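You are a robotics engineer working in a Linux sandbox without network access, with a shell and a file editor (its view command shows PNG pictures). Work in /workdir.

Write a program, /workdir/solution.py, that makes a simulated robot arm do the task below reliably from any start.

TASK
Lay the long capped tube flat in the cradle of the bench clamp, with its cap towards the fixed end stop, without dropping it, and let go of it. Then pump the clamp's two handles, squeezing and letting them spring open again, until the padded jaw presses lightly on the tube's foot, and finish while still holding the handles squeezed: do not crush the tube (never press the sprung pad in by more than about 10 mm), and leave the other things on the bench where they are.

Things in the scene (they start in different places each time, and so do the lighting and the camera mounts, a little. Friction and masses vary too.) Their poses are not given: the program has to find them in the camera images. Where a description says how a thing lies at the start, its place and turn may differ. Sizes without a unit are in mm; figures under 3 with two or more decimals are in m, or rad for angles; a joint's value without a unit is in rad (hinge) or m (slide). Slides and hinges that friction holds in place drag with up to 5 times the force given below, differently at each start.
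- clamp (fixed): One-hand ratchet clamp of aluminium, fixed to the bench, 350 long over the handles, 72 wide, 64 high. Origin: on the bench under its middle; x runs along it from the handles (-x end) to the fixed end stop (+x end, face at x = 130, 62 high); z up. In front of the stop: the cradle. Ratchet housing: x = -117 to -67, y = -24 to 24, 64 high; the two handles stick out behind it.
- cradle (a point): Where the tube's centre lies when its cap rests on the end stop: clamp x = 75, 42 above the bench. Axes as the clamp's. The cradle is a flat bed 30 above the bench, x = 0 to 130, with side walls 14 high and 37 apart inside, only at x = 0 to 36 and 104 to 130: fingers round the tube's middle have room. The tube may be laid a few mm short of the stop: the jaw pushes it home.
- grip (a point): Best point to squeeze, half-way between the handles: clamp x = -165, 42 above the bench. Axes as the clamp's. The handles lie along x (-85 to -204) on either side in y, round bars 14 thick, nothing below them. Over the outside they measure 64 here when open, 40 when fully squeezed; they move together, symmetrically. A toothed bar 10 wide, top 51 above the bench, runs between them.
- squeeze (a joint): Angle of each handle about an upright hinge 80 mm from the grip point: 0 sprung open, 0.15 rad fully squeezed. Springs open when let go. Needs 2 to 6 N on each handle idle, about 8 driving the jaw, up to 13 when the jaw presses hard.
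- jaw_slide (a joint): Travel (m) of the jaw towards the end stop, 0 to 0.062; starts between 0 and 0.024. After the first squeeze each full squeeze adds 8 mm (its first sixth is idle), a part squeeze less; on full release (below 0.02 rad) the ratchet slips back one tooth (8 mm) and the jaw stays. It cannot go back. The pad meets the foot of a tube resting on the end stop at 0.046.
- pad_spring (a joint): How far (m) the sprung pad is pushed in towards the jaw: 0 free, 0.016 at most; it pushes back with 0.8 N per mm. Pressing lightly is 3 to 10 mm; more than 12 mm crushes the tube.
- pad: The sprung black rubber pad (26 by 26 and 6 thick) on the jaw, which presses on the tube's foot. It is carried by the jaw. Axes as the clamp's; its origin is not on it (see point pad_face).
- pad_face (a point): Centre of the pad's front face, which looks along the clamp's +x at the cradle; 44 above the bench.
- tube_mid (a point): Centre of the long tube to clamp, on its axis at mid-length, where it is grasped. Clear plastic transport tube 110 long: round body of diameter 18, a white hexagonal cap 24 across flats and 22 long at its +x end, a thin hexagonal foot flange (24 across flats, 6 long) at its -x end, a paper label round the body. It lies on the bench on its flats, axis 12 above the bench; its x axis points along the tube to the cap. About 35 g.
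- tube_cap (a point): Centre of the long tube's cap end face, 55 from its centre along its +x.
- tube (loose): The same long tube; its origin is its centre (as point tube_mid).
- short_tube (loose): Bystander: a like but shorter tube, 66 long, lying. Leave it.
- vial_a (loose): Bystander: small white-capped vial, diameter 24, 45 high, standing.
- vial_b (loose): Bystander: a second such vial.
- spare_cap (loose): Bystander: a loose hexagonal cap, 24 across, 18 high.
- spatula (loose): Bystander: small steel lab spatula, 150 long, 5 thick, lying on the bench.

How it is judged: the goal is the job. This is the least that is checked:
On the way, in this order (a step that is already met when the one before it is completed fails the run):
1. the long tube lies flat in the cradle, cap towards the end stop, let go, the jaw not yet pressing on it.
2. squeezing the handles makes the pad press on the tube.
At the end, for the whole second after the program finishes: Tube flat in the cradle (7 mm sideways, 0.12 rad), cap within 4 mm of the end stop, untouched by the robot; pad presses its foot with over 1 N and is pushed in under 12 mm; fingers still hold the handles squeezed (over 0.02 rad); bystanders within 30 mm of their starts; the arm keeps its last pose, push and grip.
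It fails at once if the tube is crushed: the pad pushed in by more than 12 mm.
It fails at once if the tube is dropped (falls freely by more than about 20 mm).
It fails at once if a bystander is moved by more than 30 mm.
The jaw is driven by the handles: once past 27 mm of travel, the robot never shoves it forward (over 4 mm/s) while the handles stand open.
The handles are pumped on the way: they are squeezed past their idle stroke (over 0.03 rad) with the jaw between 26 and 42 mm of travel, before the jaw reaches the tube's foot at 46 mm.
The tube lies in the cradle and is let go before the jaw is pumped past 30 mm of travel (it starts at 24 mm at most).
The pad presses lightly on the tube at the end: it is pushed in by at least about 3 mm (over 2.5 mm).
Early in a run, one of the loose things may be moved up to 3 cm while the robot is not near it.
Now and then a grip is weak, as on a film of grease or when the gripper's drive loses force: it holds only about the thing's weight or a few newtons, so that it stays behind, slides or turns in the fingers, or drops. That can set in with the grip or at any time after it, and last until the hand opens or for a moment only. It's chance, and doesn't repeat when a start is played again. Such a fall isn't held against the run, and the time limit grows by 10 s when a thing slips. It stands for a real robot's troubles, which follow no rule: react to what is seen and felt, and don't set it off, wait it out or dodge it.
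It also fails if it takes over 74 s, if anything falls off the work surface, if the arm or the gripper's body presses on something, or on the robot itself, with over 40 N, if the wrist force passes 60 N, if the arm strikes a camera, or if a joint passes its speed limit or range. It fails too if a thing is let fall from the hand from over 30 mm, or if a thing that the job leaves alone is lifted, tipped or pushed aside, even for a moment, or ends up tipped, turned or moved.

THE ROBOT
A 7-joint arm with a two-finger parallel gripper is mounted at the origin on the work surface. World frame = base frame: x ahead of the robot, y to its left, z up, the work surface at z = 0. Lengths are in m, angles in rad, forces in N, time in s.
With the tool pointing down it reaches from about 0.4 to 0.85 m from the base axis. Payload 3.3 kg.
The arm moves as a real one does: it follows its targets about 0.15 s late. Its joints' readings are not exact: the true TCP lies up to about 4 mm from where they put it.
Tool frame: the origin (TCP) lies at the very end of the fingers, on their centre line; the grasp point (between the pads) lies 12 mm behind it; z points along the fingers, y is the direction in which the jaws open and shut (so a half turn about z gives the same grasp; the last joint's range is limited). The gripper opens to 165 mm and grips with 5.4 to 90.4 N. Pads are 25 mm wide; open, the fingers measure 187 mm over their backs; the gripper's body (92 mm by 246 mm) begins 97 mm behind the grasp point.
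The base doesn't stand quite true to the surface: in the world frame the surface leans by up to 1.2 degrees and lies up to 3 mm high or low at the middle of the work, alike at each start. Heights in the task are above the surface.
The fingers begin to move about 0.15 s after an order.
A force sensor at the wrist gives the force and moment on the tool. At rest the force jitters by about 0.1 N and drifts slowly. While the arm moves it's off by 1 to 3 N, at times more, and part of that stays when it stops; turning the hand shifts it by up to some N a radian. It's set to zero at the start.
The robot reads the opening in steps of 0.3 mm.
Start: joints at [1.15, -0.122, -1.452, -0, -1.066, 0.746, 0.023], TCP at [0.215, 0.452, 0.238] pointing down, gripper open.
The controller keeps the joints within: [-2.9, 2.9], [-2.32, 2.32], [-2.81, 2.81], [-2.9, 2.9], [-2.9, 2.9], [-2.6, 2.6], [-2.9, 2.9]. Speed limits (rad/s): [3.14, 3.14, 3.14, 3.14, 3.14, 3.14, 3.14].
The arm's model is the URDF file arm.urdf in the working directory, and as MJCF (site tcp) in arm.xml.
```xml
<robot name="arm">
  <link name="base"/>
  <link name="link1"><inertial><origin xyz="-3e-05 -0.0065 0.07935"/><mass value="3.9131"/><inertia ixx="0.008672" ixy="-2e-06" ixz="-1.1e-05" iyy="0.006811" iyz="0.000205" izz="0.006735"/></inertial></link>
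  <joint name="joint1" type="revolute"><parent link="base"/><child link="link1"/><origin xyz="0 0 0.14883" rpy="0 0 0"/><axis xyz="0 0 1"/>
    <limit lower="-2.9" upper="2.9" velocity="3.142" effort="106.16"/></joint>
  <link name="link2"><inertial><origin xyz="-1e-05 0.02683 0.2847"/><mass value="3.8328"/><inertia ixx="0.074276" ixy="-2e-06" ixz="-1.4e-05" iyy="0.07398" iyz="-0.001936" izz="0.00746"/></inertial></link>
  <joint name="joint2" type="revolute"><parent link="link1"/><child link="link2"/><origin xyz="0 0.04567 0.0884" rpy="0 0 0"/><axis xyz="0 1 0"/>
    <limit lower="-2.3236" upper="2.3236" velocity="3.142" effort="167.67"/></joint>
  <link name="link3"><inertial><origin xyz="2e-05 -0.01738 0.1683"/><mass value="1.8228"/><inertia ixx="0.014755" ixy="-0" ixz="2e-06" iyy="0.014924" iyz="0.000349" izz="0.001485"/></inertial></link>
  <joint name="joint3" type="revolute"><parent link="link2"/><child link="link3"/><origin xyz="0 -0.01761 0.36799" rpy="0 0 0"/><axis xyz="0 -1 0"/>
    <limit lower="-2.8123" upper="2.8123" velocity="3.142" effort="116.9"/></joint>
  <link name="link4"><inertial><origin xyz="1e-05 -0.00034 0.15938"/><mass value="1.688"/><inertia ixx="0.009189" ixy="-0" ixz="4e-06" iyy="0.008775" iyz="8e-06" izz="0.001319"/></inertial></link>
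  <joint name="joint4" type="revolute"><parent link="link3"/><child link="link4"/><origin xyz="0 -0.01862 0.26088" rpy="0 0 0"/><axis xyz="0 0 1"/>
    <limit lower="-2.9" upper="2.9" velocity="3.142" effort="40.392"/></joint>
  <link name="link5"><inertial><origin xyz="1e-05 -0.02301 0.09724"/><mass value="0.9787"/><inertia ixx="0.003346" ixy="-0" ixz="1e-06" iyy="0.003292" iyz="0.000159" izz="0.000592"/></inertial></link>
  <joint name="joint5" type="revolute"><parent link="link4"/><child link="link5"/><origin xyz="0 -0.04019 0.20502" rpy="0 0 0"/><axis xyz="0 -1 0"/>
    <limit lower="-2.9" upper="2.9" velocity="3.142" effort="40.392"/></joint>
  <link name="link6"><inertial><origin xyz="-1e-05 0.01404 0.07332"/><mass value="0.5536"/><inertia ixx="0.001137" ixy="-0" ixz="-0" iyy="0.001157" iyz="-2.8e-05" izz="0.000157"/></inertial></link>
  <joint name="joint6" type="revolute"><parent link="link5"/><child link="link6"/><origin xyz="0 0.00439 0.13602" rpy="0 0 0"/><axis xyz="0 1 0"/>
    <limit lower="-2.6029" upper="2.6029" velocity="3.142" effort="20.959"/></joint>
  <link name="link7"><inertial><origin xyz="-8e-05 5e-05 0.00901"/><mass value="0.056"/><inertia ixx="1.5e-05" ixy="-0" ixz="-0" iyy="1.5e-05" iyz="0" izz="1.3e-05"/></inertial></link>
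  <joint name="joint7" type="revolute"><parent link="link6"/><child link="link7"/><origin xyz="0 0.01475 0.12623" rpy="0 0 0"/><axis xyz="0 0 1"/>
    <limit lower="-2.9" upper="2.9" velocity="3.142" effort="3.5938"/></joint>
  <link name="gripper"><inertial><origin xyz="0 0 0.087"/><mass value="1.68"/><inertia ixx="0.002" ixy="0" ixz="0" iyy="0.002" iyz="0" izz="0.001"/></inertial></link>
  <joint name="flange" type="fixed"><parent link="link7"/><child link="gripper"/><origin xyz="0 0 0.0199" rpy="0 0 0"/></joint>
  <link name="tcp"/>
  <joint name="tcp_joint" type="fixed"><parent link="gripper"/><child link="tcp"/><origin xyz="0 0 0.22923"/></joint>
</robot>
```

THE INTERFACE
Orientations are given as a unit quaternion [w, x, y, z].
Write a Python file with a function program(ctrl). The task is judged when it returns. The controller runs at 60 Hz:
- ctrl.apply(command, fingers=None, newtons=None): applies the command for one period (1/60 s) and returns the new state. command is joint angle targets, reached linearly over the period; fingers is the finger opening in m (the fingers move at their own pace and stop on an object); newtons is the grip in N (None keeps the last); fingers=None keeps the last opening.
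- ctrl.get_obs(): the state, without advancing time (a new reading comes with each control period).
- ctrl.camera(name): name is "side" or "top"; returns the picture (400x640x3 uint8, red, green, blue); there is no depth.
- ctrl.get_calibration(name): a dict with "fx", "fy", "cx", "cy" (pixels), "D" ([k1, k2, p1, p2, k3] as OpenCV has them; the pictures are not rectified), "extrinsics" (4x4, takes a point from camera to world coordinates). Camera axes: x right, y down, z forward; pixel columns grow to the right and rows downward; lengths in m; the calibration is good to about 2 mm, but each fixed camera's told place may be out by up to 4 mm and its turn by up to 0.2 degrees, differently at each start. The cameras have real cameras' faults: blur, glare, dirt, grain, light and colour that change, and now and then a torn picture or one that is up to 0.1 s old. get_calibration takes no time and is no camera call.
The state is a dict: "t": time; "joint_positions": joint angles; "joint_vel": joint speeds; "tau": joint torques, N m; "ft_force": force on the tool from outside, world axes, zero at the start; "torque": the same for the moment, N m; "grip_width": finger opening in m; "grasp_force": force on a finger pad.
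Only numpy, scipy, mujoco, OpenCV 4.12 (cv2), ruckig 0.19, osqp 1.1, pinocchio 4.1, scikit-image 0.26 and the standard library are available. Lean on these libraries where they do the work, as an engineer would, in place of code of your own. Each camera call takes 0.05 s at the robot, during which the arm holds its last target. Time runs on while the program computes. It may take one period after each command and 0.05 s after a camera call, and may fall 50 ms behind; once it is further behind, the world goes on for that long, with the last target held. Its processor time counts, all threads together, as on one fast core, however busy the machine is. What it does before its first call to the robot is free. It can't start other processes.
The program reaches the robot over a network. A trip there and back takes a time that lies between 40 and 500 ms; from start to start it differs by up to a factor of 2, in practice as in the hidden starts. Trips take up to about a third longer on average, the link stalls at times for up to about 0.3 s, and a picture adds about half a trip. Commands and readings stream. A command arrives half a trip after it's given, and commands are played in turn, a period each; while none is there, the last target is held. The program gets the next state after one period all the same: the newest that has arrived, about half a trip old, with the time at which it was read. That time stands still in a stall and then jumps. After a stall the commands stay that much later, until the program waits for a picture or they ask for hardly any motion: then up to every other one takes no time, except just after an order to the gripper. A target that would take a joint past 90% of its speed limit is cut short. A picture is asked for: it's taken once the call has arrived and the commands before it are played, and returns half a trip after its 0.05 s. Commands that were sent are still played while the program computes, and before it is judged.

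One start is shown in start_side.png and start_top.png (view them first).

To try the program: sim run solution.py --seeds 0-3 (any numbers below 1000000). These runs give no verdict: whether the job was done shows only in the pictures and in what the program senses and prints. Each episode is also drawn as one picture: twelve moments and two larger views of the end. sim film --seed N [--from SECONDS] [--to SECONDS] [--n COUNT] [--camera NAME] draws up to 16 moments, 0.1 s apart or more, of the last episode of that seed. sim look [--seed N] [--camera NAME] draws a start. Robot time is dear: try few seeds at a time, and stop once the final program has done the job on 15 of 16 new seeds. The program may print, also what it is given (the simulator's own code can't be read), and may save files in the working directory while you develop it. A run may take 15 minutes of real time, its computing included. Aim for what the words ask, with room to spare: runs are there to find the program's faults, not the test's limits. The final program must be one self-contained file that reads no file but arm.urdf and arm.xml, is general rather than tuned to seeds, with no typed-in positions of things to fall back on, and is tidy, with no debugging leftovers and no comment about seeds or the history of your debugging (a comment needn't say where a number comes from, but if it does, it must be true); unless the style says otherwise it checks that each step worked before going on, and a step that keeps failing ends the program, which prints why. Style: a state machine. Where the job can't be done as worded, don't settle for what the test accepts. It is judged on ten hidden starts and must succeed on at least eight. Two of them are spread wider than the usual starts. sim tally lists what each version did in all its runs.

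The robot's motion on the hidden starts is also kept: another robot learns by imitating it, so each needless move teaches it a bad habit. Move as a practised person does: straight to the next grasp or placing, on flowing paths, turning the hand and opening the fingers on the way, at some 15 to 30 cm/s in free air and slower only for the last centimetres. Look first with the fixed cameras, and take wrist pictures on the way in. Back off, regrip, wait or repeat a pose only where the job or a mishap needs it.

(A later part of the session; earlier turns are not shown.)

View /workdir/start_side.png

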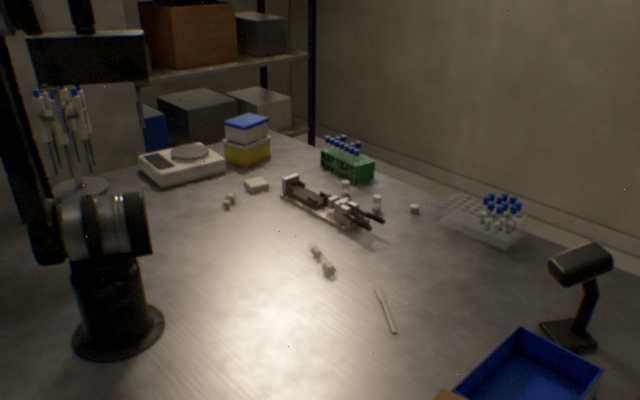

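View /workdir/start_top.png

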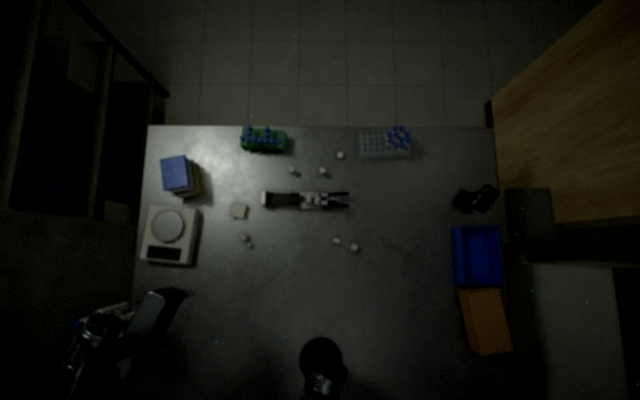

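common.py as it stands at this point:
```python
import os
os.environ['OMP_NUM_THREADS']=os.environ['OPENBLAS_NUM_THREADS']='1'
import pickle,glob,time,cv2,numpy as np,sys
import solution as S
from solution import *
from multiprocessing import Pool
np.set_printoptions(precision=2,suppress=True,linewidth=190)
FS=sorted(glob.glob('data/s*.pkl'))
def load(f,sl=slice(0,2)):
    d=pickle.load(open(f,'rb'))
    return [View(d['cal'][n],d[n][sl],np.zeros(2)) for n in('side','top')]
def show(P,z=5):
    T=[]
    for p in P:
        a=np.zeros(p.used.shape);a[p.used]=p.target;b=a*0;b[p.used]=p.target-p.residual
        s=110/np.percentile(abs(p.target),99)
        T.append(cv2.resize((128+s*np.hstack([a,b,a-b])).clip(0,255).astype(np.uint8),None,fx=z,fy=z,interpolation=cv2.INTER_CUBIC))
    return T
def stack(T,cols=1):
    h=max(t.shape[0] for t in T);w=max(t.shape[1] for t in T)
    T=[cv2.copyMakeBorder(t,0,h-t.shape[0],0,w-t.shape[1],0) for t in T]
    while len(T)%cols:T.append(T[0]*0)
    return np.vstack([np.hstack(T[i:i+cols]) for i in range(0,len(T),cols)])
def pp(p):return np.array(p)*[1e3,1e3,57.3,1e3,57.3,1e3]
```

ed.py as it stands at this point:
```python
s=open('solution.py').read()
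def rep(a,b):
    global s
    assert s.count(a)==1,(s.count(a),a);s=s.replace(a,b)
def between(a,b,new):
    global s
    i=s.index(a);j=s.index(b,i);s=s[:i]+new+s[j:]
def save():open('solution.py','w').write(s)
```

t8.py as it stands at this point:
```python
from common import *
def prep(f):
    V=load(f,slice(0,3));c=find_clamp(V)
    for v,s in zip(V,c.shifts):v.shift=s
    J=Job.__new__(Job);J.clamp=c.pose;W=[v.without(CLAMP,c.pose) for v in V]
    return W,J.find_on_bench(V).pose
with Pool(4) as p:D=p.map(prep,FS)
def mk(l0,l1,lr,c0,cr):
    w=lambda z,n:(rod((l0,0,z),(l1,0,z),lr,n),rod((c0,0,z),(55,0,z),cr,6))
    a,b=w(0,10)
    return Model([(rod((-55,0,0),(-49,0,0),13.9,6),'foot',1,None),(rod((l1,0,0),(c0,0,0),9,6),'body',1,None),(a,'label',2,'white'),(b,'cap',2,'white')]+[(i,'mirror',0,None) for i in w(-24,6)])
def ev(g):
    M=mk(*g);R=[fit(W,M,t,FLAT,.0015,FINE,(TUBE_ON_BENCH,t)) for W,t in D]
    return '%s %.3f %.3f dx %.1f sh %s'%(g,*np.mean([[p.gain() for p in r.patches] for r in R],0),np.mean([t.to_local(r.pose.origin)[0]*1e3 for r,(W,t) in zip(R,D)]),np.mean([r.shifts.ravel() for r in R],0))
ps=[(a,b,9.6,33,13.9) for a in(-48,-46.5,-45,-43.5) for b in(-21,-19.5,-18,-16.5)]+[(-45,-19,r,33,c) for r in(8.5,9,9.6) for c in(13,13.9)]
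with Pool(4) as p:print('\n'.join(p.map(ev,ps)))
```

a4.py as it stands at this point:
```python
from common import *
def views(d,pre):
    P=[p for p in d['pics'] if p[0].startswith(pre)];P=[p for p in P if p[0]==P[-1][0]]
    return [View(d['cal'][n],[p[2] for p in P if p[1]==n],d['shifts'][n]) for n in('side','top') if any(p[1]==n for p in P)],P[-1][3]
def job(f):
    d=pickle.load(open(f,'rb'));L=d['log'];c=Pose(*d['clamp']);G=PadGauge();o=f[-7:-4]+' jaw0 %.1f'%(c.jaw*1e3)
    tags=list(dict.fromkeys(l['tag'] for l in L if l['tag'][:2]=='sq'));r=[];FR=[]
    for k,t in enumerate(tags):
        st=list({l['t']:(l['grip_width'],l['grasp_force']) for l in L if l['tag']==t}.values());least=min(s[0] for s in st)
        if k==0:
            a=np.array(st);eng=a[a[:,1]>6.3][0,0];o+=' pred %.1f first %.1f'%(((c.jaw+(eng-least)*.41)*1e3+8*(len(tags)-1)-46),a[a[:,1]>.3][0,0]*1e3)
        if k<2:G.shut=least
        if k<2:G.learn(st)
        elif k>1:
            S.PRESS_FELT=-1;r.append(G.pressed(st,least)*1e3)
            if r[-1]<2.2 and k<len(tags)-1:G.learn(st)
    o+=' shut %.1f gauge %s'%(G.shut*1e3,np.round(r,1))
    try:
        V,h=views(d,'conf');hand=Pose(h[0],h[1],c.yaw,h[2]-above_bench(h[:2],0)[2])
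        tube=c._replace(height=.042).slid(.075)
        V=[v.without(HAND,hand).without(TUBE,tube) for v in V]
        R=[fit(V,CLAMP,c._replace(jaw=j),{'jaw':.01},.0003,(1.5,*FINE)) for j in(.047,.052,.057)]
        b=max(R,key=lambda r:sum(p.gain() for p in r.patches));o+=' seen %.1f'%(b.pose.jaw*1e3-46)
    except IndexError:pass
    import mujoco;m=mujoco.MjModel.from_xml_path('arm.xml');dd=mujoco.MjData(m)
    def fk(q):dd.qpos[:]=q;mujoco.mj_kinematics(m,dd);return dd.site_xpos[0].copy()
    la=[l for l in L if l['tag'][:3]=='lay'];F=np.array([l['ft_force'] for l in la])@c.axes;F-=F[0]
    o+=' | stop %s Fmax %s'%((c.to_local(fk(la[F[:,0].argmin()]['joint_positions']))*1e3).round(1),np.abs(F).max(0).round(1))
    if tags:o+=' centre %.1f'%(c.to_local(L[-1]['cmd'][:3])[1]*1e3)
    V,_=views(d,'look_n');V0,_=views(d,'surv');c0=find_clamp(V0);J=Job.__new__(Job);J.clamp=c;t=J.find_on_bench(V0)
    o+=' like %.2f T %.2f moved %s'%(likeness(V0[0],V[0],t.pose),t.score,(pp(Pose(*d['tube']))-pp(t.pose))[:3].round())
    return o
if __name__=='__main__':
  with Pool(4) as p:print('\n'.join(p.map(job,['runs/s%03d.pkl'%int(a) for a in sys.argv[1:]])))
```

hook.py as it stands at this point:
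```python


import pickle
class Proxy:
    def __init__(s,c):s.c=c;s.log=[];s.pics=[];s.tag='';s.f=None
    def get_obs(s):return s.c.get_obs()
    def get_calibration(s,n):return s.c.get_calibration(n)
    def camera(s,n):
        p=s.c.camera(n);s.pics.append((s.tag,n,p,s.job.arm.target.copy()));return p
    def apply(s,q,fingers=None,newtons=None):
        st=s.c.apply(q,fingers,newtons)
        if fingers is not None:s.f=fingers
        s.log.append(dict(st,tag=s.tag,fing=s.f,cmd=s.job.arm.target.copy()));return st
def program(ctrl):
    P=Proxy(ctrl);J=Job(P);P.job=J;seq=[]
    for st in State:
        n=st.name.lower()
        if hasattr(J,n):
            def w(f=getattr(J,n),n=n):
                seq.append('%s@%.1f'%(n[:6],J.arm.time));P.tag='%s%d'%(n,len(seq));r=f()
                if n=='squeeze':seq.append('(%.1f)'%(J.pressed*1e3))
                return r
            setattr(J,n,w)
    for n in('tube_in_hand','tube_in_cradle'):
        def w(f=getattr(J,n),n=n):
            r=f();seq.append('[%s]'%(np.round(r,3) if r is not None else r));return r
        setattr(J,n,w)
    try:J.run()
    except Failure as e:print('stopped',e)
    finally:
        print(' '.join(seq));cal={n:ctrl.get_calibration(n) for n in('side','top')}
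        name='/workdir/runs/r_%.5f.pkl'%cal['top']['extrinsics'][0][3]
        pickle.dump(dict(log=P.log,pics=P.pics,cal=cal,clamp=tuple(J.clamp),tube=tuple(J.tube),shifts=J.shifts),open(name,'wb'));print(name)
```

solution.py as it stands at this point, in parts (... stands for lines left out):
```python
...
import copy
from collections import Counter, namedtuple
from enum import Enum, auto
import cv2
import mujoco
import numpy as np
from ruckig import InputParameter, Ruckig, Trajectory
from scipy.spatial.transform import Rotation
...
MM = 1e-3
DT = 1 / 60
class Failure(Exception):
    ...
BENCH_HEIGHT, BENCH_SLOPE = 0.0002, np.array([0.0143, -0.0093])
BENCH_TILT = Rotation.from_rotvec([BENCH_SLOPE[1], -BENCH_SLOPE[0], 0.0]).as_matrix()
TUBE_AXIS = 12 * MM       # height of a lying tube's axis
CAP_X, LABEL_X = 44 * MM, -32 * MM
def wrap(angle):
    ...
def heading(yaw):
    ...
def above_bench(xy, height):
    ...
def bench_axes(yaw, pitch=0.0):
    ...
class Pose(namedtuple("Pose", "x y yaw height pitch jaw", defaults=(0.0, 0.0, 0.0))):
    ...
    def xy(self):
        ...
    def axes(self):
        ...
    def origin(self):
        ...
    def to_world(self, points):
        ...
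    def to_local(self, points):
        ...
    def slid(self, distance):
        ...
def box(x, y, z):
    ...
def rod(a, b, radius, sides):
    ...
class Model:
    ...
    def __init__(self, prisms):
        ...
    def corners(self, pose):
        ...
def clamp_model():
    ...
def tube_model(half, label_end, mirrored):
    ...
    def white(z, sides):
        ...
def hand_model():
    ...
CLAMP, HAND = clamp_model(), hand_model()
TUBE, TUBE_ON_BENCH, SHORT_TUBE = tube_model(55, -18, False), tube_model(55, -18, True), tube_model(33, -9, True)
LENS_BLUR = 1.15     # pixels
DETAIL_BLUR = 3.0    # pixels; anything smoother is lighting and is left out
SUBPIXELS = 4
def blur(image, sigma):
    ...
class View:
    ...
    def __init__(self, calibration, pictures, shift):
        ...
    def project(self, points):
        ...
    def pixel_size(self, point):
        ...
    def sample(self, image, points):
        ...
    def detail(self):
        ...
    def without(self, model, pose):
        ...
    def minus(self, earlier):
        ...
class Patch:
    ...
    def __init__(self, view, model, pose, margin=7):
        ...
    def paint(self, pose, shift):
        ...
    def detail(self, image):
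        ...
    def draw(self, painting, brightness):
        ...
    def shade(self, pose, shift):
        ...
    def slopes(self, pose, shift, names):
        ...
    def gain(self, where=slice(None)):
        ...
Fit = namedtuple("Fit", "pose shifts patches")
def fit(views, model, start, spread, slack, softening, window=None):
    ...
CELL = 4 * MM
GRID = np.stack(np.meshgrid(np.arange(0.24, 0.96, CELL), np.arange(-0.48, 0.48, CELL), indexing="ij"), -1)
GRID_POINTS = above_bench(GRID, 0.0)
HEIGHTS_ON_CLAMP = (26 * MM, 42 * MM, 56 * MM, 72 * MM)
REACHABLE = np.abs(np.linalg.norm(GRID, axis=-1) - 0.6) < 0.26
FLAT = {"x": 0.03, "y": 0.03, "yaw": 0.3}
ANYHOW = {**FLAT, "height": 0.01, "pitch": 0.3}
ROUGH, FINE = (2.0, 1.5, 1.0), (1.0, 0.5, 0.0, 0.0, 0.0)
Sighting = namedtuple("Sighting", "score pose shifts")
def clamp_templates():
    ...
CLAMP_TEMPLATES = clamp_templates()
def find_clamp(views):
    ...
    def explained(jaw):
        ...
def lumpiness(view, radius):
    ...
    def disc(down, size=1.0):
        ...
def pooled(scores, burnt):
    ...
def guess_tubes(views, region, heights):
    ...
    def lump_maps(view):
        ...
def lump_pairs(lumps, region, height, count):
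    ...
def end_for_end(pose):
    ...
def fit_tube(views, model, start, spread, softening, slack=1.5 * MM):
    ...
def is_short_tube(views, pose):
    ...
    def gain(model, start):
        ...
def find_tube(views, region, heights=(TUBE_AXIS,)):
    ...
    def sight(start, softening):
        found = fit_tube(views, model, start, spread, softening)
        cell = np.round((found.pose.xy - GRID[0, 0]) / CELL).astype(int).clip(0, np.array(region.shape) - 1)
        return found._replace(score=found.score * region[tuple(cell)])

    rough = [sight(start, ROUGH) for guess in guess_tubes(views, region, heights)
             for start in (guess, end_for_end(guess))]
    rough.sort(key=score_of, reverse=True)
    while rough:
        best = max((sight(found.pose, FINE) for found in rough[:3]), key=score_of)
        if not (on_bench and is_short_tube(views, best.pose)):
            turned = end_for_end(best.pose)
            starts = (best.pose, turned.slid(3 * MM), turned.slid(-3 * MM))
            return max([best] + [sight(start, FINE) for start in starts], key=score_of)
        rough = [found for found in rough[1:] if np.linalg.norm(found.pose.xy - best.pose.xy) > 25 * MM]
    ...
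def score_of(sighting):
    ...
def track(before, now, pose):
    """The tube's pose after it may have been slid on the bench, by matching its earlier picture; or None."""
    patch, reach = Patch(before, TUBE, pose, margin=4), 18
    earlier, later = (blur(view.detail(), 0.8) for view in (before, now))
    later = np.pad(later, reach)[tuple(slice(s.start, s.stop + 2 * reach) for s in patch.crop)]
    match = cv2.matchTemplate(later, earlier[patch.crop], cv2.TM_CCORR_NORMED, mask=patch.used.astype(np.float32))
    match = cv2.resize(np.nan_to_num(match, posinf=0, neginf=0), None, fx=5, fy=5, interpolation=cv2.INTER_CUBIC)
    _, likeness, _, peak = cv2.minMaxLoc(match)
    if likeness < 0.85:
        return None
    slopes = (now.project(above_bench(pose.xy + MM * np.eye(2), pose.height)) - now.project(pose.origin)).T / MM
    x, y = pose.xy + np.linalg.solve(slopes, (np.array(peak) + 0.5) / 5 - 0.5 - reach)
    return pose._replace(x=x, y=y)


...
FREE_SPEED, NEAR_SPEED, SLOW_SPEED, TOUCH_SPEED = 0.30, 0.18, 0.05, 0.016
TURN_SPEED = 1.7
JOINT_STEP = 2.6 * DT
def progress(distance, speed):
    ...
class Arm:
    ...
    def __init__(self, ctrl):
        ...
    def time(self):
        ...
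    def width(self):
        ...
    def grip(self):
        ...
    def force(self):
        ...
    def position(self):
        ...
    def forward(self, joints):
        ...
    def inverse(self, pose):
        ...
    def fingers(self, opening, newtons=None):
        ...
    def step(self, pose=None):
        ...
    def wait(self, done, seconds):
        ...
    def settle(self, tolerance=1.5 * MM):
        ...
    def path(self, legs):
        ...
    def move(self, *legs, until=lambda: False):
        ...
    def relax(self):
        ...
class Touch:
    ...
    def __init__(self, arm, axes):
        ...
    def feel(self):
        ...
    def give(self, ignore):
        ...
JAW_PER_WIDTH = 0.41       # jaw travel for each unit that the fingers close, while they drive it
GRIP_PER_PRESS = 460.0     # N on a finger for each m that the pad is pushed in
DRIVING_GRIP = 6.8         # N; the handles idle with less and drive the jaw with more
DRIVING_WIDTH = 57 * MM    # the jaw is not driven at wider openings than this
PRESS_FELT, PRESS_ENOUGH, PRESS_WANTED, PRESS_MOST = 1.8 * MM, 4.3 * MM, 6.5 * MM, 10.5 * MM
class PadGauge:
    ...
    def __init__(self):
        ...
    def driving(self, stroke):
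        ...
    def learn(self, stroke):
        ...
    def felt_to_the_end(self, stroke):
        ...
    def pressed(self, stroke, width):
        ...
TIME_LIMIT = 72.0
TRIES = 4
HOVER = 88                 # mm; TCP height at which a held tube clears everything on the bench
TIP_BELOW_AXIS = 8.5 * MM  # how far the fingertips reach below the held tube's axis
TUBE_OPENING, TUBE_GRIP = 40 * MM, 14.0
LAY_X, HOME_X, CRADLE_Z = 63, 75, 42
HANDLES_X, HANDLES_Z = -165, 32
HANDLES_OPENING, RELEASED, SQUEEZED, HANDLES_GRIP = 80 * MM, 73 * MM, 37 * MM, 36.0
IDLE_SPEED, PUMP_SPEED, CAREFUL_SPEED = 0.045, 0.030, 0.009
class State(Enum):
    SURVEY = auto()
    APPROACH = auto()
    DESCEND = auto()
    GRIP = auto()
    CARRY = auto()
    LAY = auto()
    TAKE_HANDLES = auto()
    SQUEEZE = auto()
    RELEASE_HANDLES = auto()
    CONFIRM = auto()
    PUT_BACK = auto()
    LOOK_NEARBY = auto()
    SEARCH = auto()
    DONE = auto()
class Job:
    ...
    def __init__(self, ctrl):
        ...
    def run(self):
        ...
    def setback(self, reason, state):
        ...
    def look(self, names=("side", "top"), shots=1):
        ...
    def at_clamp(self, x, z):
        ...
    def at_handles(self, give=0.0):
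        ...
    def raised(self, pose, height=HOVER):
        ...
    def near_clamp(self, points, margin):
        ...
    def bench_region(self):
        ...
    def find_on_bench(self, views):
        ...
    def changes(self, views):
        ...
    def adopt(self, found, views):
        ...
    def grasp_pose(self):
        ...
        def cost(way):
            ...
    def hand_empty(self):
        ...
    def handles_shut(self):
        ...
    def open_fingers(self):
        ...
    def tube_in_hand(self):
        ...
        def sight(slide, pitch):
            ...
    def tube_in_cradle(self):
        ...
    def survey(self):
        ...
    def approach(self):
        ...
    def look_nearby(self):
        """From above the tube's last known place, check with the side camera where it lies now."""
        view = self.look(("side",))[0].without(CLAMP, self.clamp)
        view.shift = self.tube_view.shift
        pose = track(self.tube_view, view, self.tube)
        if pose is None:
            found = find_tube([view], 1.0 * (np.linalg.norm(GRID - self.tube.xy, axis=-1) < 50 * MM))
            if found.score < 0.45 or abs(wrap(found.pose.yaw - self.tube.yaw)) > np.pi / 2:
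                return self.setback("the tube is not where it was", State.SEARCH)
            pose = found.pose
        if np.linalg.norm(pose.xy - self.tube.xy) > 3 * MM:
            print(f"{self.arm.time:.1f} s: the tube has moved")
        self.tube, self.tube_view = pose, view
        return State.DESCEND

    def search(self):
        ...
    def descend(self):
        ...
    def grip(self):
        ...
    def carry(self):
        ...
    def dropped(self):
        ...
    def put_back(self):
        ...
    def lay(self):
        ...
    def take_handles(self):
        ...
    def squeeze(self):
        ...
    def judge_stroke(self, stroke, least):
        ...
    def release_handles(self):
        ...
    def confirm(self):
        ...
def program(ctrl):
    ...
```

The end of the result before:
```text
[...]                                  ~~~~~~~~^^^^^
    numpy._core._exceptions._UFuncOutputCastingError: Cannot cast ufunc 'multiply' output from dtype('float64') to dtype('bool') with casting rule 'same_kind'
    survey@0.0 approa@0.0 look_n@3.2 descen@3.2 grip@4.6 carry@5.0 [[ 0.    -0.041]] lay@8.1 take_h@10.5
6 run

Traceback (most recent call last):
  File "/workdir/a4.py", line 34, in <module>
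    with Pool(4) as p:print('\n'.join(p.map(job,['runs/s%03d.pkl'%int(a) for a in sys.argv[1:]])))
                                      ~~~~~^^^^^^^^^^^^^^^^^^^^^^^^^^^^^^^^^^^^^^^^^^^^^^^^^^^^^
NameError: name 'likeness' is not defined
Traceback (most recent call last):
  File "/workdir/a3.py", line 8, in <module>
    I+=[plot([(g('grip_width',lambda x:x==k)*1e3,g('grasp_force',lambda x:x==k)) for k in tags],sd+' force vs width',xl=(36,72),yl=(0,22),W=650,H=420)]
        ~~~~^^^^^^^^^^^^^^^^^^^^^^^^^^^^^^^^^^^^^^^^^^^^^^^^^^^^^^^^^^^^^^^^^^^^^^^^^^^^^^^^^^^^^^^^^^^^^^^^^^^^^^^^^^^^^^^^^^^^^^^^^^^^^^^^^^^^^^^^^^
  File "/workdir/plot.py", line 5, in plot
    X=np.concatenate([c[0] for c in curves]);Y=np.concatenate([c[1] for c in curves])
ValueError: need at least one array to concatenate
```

```bash
cd /workdir; sed -i "s/np.round(r,3) if r is not None else r/np.round(r,3) if isinstance(r,tuple) else r/" hook.py
python - <<'E'
s=open('a4.py').read()
a=s.index("    V,_=views(d,'look_n')");b=s.index("    return o")
open('a4.py','w').write(s[:a]+s[b:])
E
cat > t9.py <<'E'
from common import *
from a4 import views
d=pickle.load(open('runs/s013.pkl','rb'));c=Pose(*d['clamp']);T=[]
def crop(v,p):
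    u=v.project(p.origin).astype(int);g=v.grey[u[1]-30:u[1]+30,u[0]-35:u[0]+35];return cv2.resize(cv2.normalize(g,None,0,255,32).astype(np.uint8),None,fx=6,fy=6,interpolation=2)
t=Pose(*d['tube']);print(pp(t))
for pre in('surv','look_n','search'):T.append(crop(views(d,pre)[0][0],t))
T.append(crop(views(d,'search')[0][1],t))
for f in('data/s18.pkl','data/s06.pkl'):
  for sl in(slice(0,2),slice(2,3)):
    V=load(f,sl);C=find_clamp(V)
    for v,s in zip(V,C.shifts):v.shift=s
    J=Job.__new__(Job);J.clamp=C.pose;b=J.find_on_bench(V);W=[v.without(CLAMP,C.pose) for v in V];print(f,pp(b.pose)[:3],b.score,[pp(g)[:3].round() for g in guess_tubes(W,J.bench_region(),(TUBE_AXIS,))])
    for p in(b.pose,end_for_end(b.pose)):
        print(['%.2f:%d'%(r.score,b.pose.to_local(r.pose.origin)[0]*1e3) for r in (fit_tube(W,TUBE_ON_BENCH,fit_tube(W,TUBE_ON_BENCH,p.slid(s*MM),FLAT,ROUGH).pose,FLAT,FINE) for s in range(-24,25,6))])
    T+=[crop(v,b.pose) for v in V]
cv2.imwrite('v.png',stack(T,4))
E
python t9.py
```

View /workdir/v.png

```text
[487.87  19.79 208.37  12.    -0.     0.  ]
data/s18.pkl [493.78 114.62 349.7 ] 0.7351808752378778 [array([774.,  98.,  72.]), array([494., 103.,   6.]), array([414., 348.,   0.]), array([582.,  94., 162.]), array([810., 130.,  72.]), array([834., 154.,  72.]), array([778.,  98.,  72.])]
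['0.72:0', '0.73:0', '0.73:0', '0.73:0', '0.73:0', '0.73:0', '0.73:0', '0.45:23', '0.45:23']
['0.40:38', '0.39:37', '0.50:9', '0.49:9', '0.49:8', '0.50:7', '0.52:7', '0.45:-1', '0.45:-1']
data/s18.pkl [517.97 111.91  -8.51] 0.45014633382229197 [array([774.,  98.,  72.]), array([494., 103.,   6.]), array([414., 348.,   0.]), array([510., 108.,   0.]), array([810., 130.,  72.]), array([834., 154.,  72.]), array([778.,  98.,  72.])]
['0.72:-24', '0.72:-24', '0.72:-24', '0.44:0', '0.45:0', '0.43:5', '0.44:5', '0.44:5', '0.45:5']
['0.39:16', '0.39:16', '0.39:16', '0.39:15', '0.38:14', '0.38:13', '0.49:-15', '0.49:-15', '0.49:-15']
data/s06.pkl [537.81  33.35  32.65] 0.5105852294958042 [array([543.,  28.,  36.]), array([426., 294.,  18.]), array([606., 367.,   6.]), array([547.,  42.,  24.]), array([559.,  54.,  24.]), array([610., 371.,   6.]), array([535.,  37.,  30.]), array([539.,  24.,  36.])]
['0.50:0', '0.51:0', '0.51:0', '0.50:0', '0.51:0', '0.51:0', '0.50:0', '0.52:5', '0.36:29']
['0.29:42', '0.39:12', '0.47:9', '0.47:9', '0.47:9', '0.47:9', '0.36:-1', '0.36:-1', '0.35:-1']
data/s06.pkl [544.33  37.92  32.37] 0.5119691112705536 [array([543.,  32.,  36.]), array([822., -34., 108.]), array([547.,  46.,  24.]), array([567.,  57.,  30.]), array([563.,  57.,  30.]), array([551.,  49.,  30.]), array([535.,  37.,  30.]), array([539.,  24.,  36.])]
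['0.50:-8', '0.50:-8', '0.50:-8', '0.50:-8', '0.51:0', '0.51:0', '0.52:0', '0.34:20', '0.34:20']
['0.28:33', '0.28:33', '0.29:14', '0.46:1', '0.46:1', '0.45:1', '0.46:1', '0.46:1', '0.37:-8']
```

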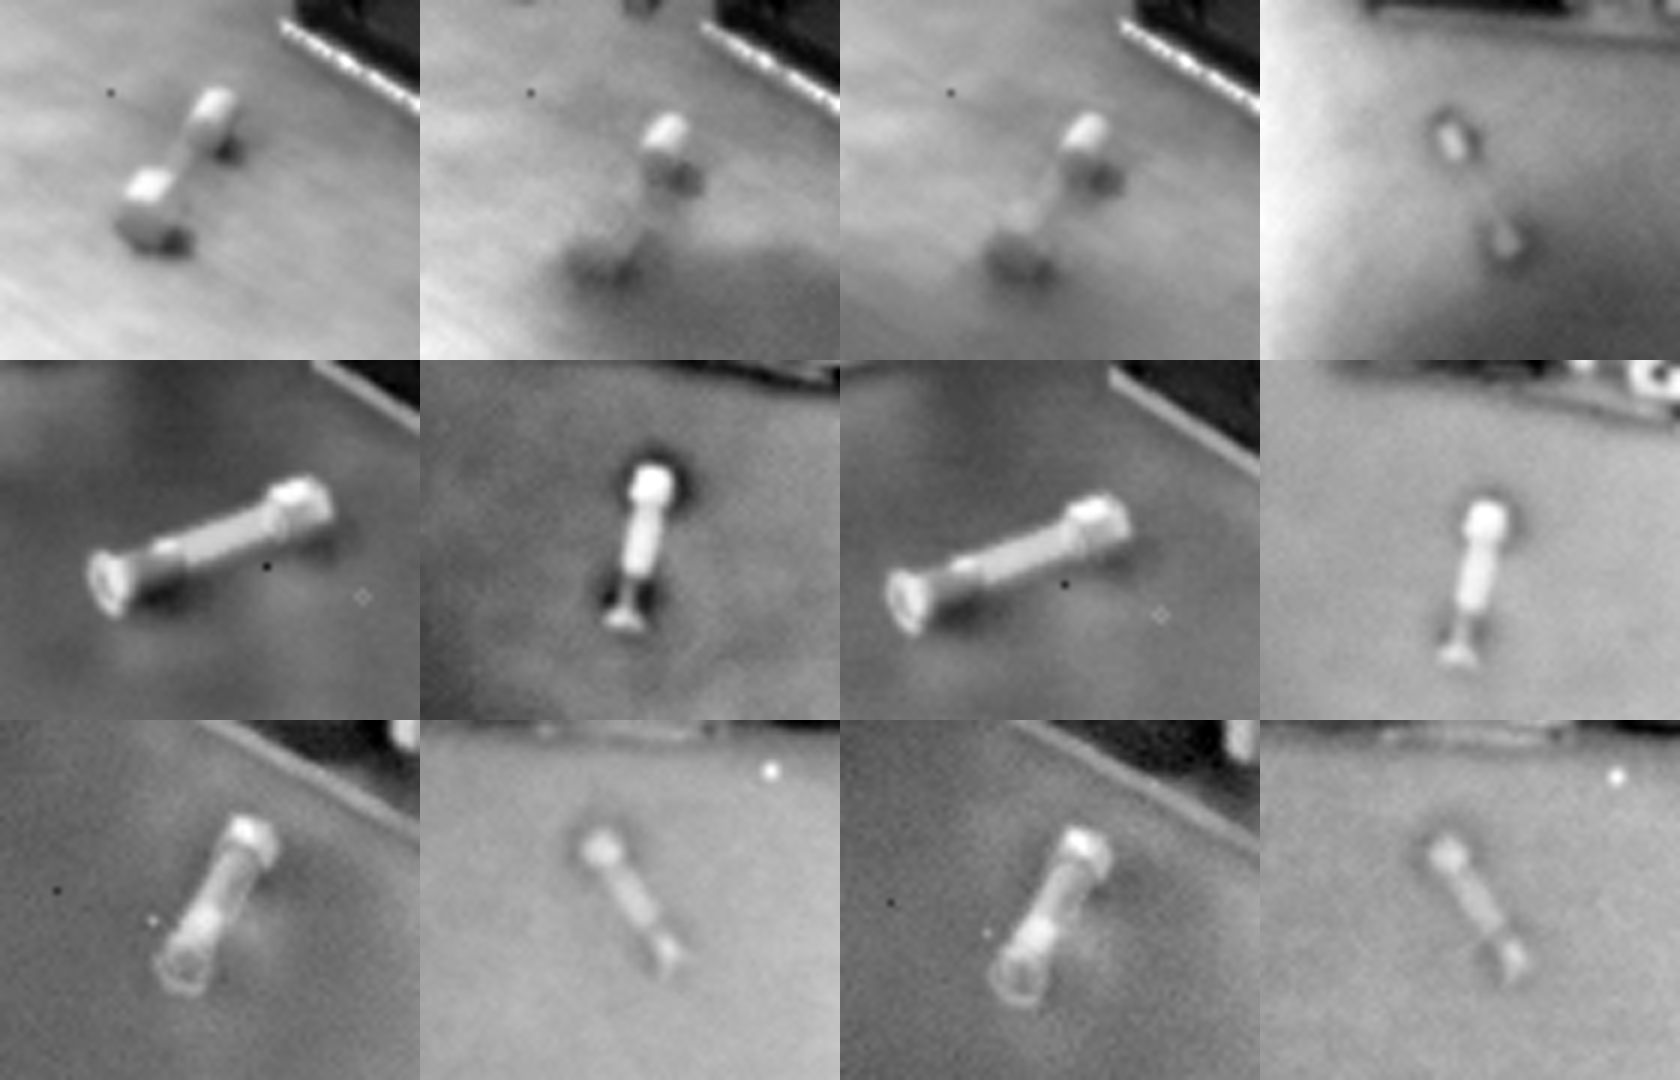

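```bash
cd /workdir; python - <<'E'
from ed import *
rep('''            turned = end_for_end(best.pose)
            starts = (best.pose, turned.slid(3 * MM), turned.slid(-3 * MM))
            return max([best] + [sight(start, FINE) for start in starts], key=score_of)
''','''            slides = (0,) if best.score > 0.65 else (-16, -5, 5, 16)
            others = [sight(sight(pose.slid(slide * MM), ROUGH).pose, FINE)
                      for pose in (best.pose, end_for_end(best.pose)) for slide in slides]
            return max([best] + others, key=score_of)
''')
rep("fx=5, fy=5, interpolation=cv2.INTER_CUBIC","fx=5, fy=5, interpolation=cv2.INTER_LANCZOS4")
rep('''has moved")
        self.tube, self.tube_view = pose, view
''','''has moved")
            self.tube, self.tube_view = pose, view
''')
save()
E
cat > t8.py <<'E'
from common import *
from a4 import views
def prep(f):
    V=load(f);c=find_clamp(V)
    for v,s in zip(V,c.shifts):v.shift=s
    J=Job.__new__(Job);J.clamp=c.pose;W=[v.without(CLAMP,c.pose) for v in V]
    return W,J.find_on_bench(V).pose
with Pool(4) as p:D=p.map(prep,FS)
def mk(v):
    w=lambda z,n:(rod((-44,0,z),(-18.5,0,z),9.3,n),rod((33,0,z),(55,0,z),13.5,6))
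    a,b=w(0,10)
    P=[(rod((-55,0,0),(-49,0,0),13.9,6),'foot',1,'clear' if 'f' in v else None),(rod((-18.5,0,0),(33,0,0),9,6),'body',1,'clear' if 'b' in v else None),(a,'cap' if 't' in v else 'label',2,'paper' if 'p' in v else 'white'),(b,'cap',2,'white')]
    if 'M' not in v:P+=[(i,'mirror',-1,None) for i in w(-24,6)]
    if 'n' in v:P+=[(rod((-49,0,0),(-44,0,0),9,6),'body',1,None)]
    if 's' in v:P+=[(box((31,57),(-15,15),(-12.2,-12)),'shadow',0,None),(box((-46,-17),(-13,13),(-12.2,-12)),'shadow',0,None)]
    return Model(P)
def ev(v):
    M=mk(v);m=[];g=[]
    for W,t in D:
        f=lambda p:max(fit_tube(W,M,fit_tube(W,M,p.slid(s*MM),FLAT,ROUGH).pose,FLAT,FINE).score for s in(-5,5))
        a=f(t);m.append(a-f(end_for_end(t)));g.append(a)
    return '%-5s mean %.2f margin %.2f worst %s %s low %s'%(v,np.mean(g),np.mean(m),np.sort(m)[:5],np.argsort(m)[:5],np.sort(g)[:4])
with Pool(4) as p:print('\n'.join(p.map(ev,['','p','t','n','s','sn','snp','snt','bf','snbf','sM','snpb'])))
d=pickle.load(open('runs/s013.pkl','rb'));c=Pose(*d['clamp']);a,b=(views(d,k)[0][0].without(CLAMP,c) for k in('surv','look_n'))
import inspect;exec(inspect.getsource(track).replace('if likeness < 0.85','if print(likeness)'));print(pp(track(a,b,D[13][1])))
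E
python t8.py
```

```text
      mean 0.78 margin 0.26 worst [0.02 0.02 0.12 0.13 0.13] [ 6 22  3 13  7] low [0.42 0.45 0.5  0.63]
p     mean 0.81 margin 0.15 worst [0.01 0.02 0.03 0.08 0.09] [ 3  7  6  0 22] low [0.47 0.5  0.55 0.65]
t     mean 0.75 margin 0.28 worst [0.01 0.09 0.14 0.18 0.19] [22  6 13  0  7] low [0.42 0.45 0.51 0.56]
n     mean 0.77 margin 0.27 worst [0.03 0.05 0.12 0.14 0.16] [22  6  3 13  7] low [0.42 0.45 0.52 0.63]
s     mean 0.84 margin 0.32 worst [0.09 0.11 0.11 0.17 0.21] [22  3  6  7 13] low [0.51 0.55 0.59 0.63]
sn    mean 0.84 margin 0.32 worst [0.09 0.09 0.13 0.19 0.23] [ 3 22  6  7 13] low [0.51 0.58 0.6  0.64]
snp   mean 0.87 margin 0.19 worst [0.01 0.02 0.06 0.07 0.08] [ 3  7 21 22  6] low [0.55 0.61 0.62 0.7 ]
snt   mean 0.82 margin 0.35 worst [0.11 0.15 0.18 0.24 0.24] [22  6  3  0 13] low [0.51 0.56 0.59 0.59]
bf    mean 0.82 margin 0.27 worst [0.04 0.07 0.11 0.14 0.14] [22  6 13  3  7] low [0.46 0.48 0.58 0.67]
snbf  mean 0.89 margin 0.33 worst [0.06 0.09 0.13 0.18 0.2 ] [22  3  6 13  7] low [0.54 0.61 0.62 0.69]
sM    mean 0.87 margin 0.34 worst [0.08 0.11 0.12 0.19 0.21] [22  6  3  7 13] low [0.51 0.56 0.59 0.66]
snpb  mean 0.91 margin 0.21 worst [0.01 0.04 0.07 0.07 0.08] [ 3  7  6 22 21] low [0.59 0.64 0.64 0.73]
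0.752437174320221
[487.9   16.98 206.91  12.    -0.     0.  ]
```

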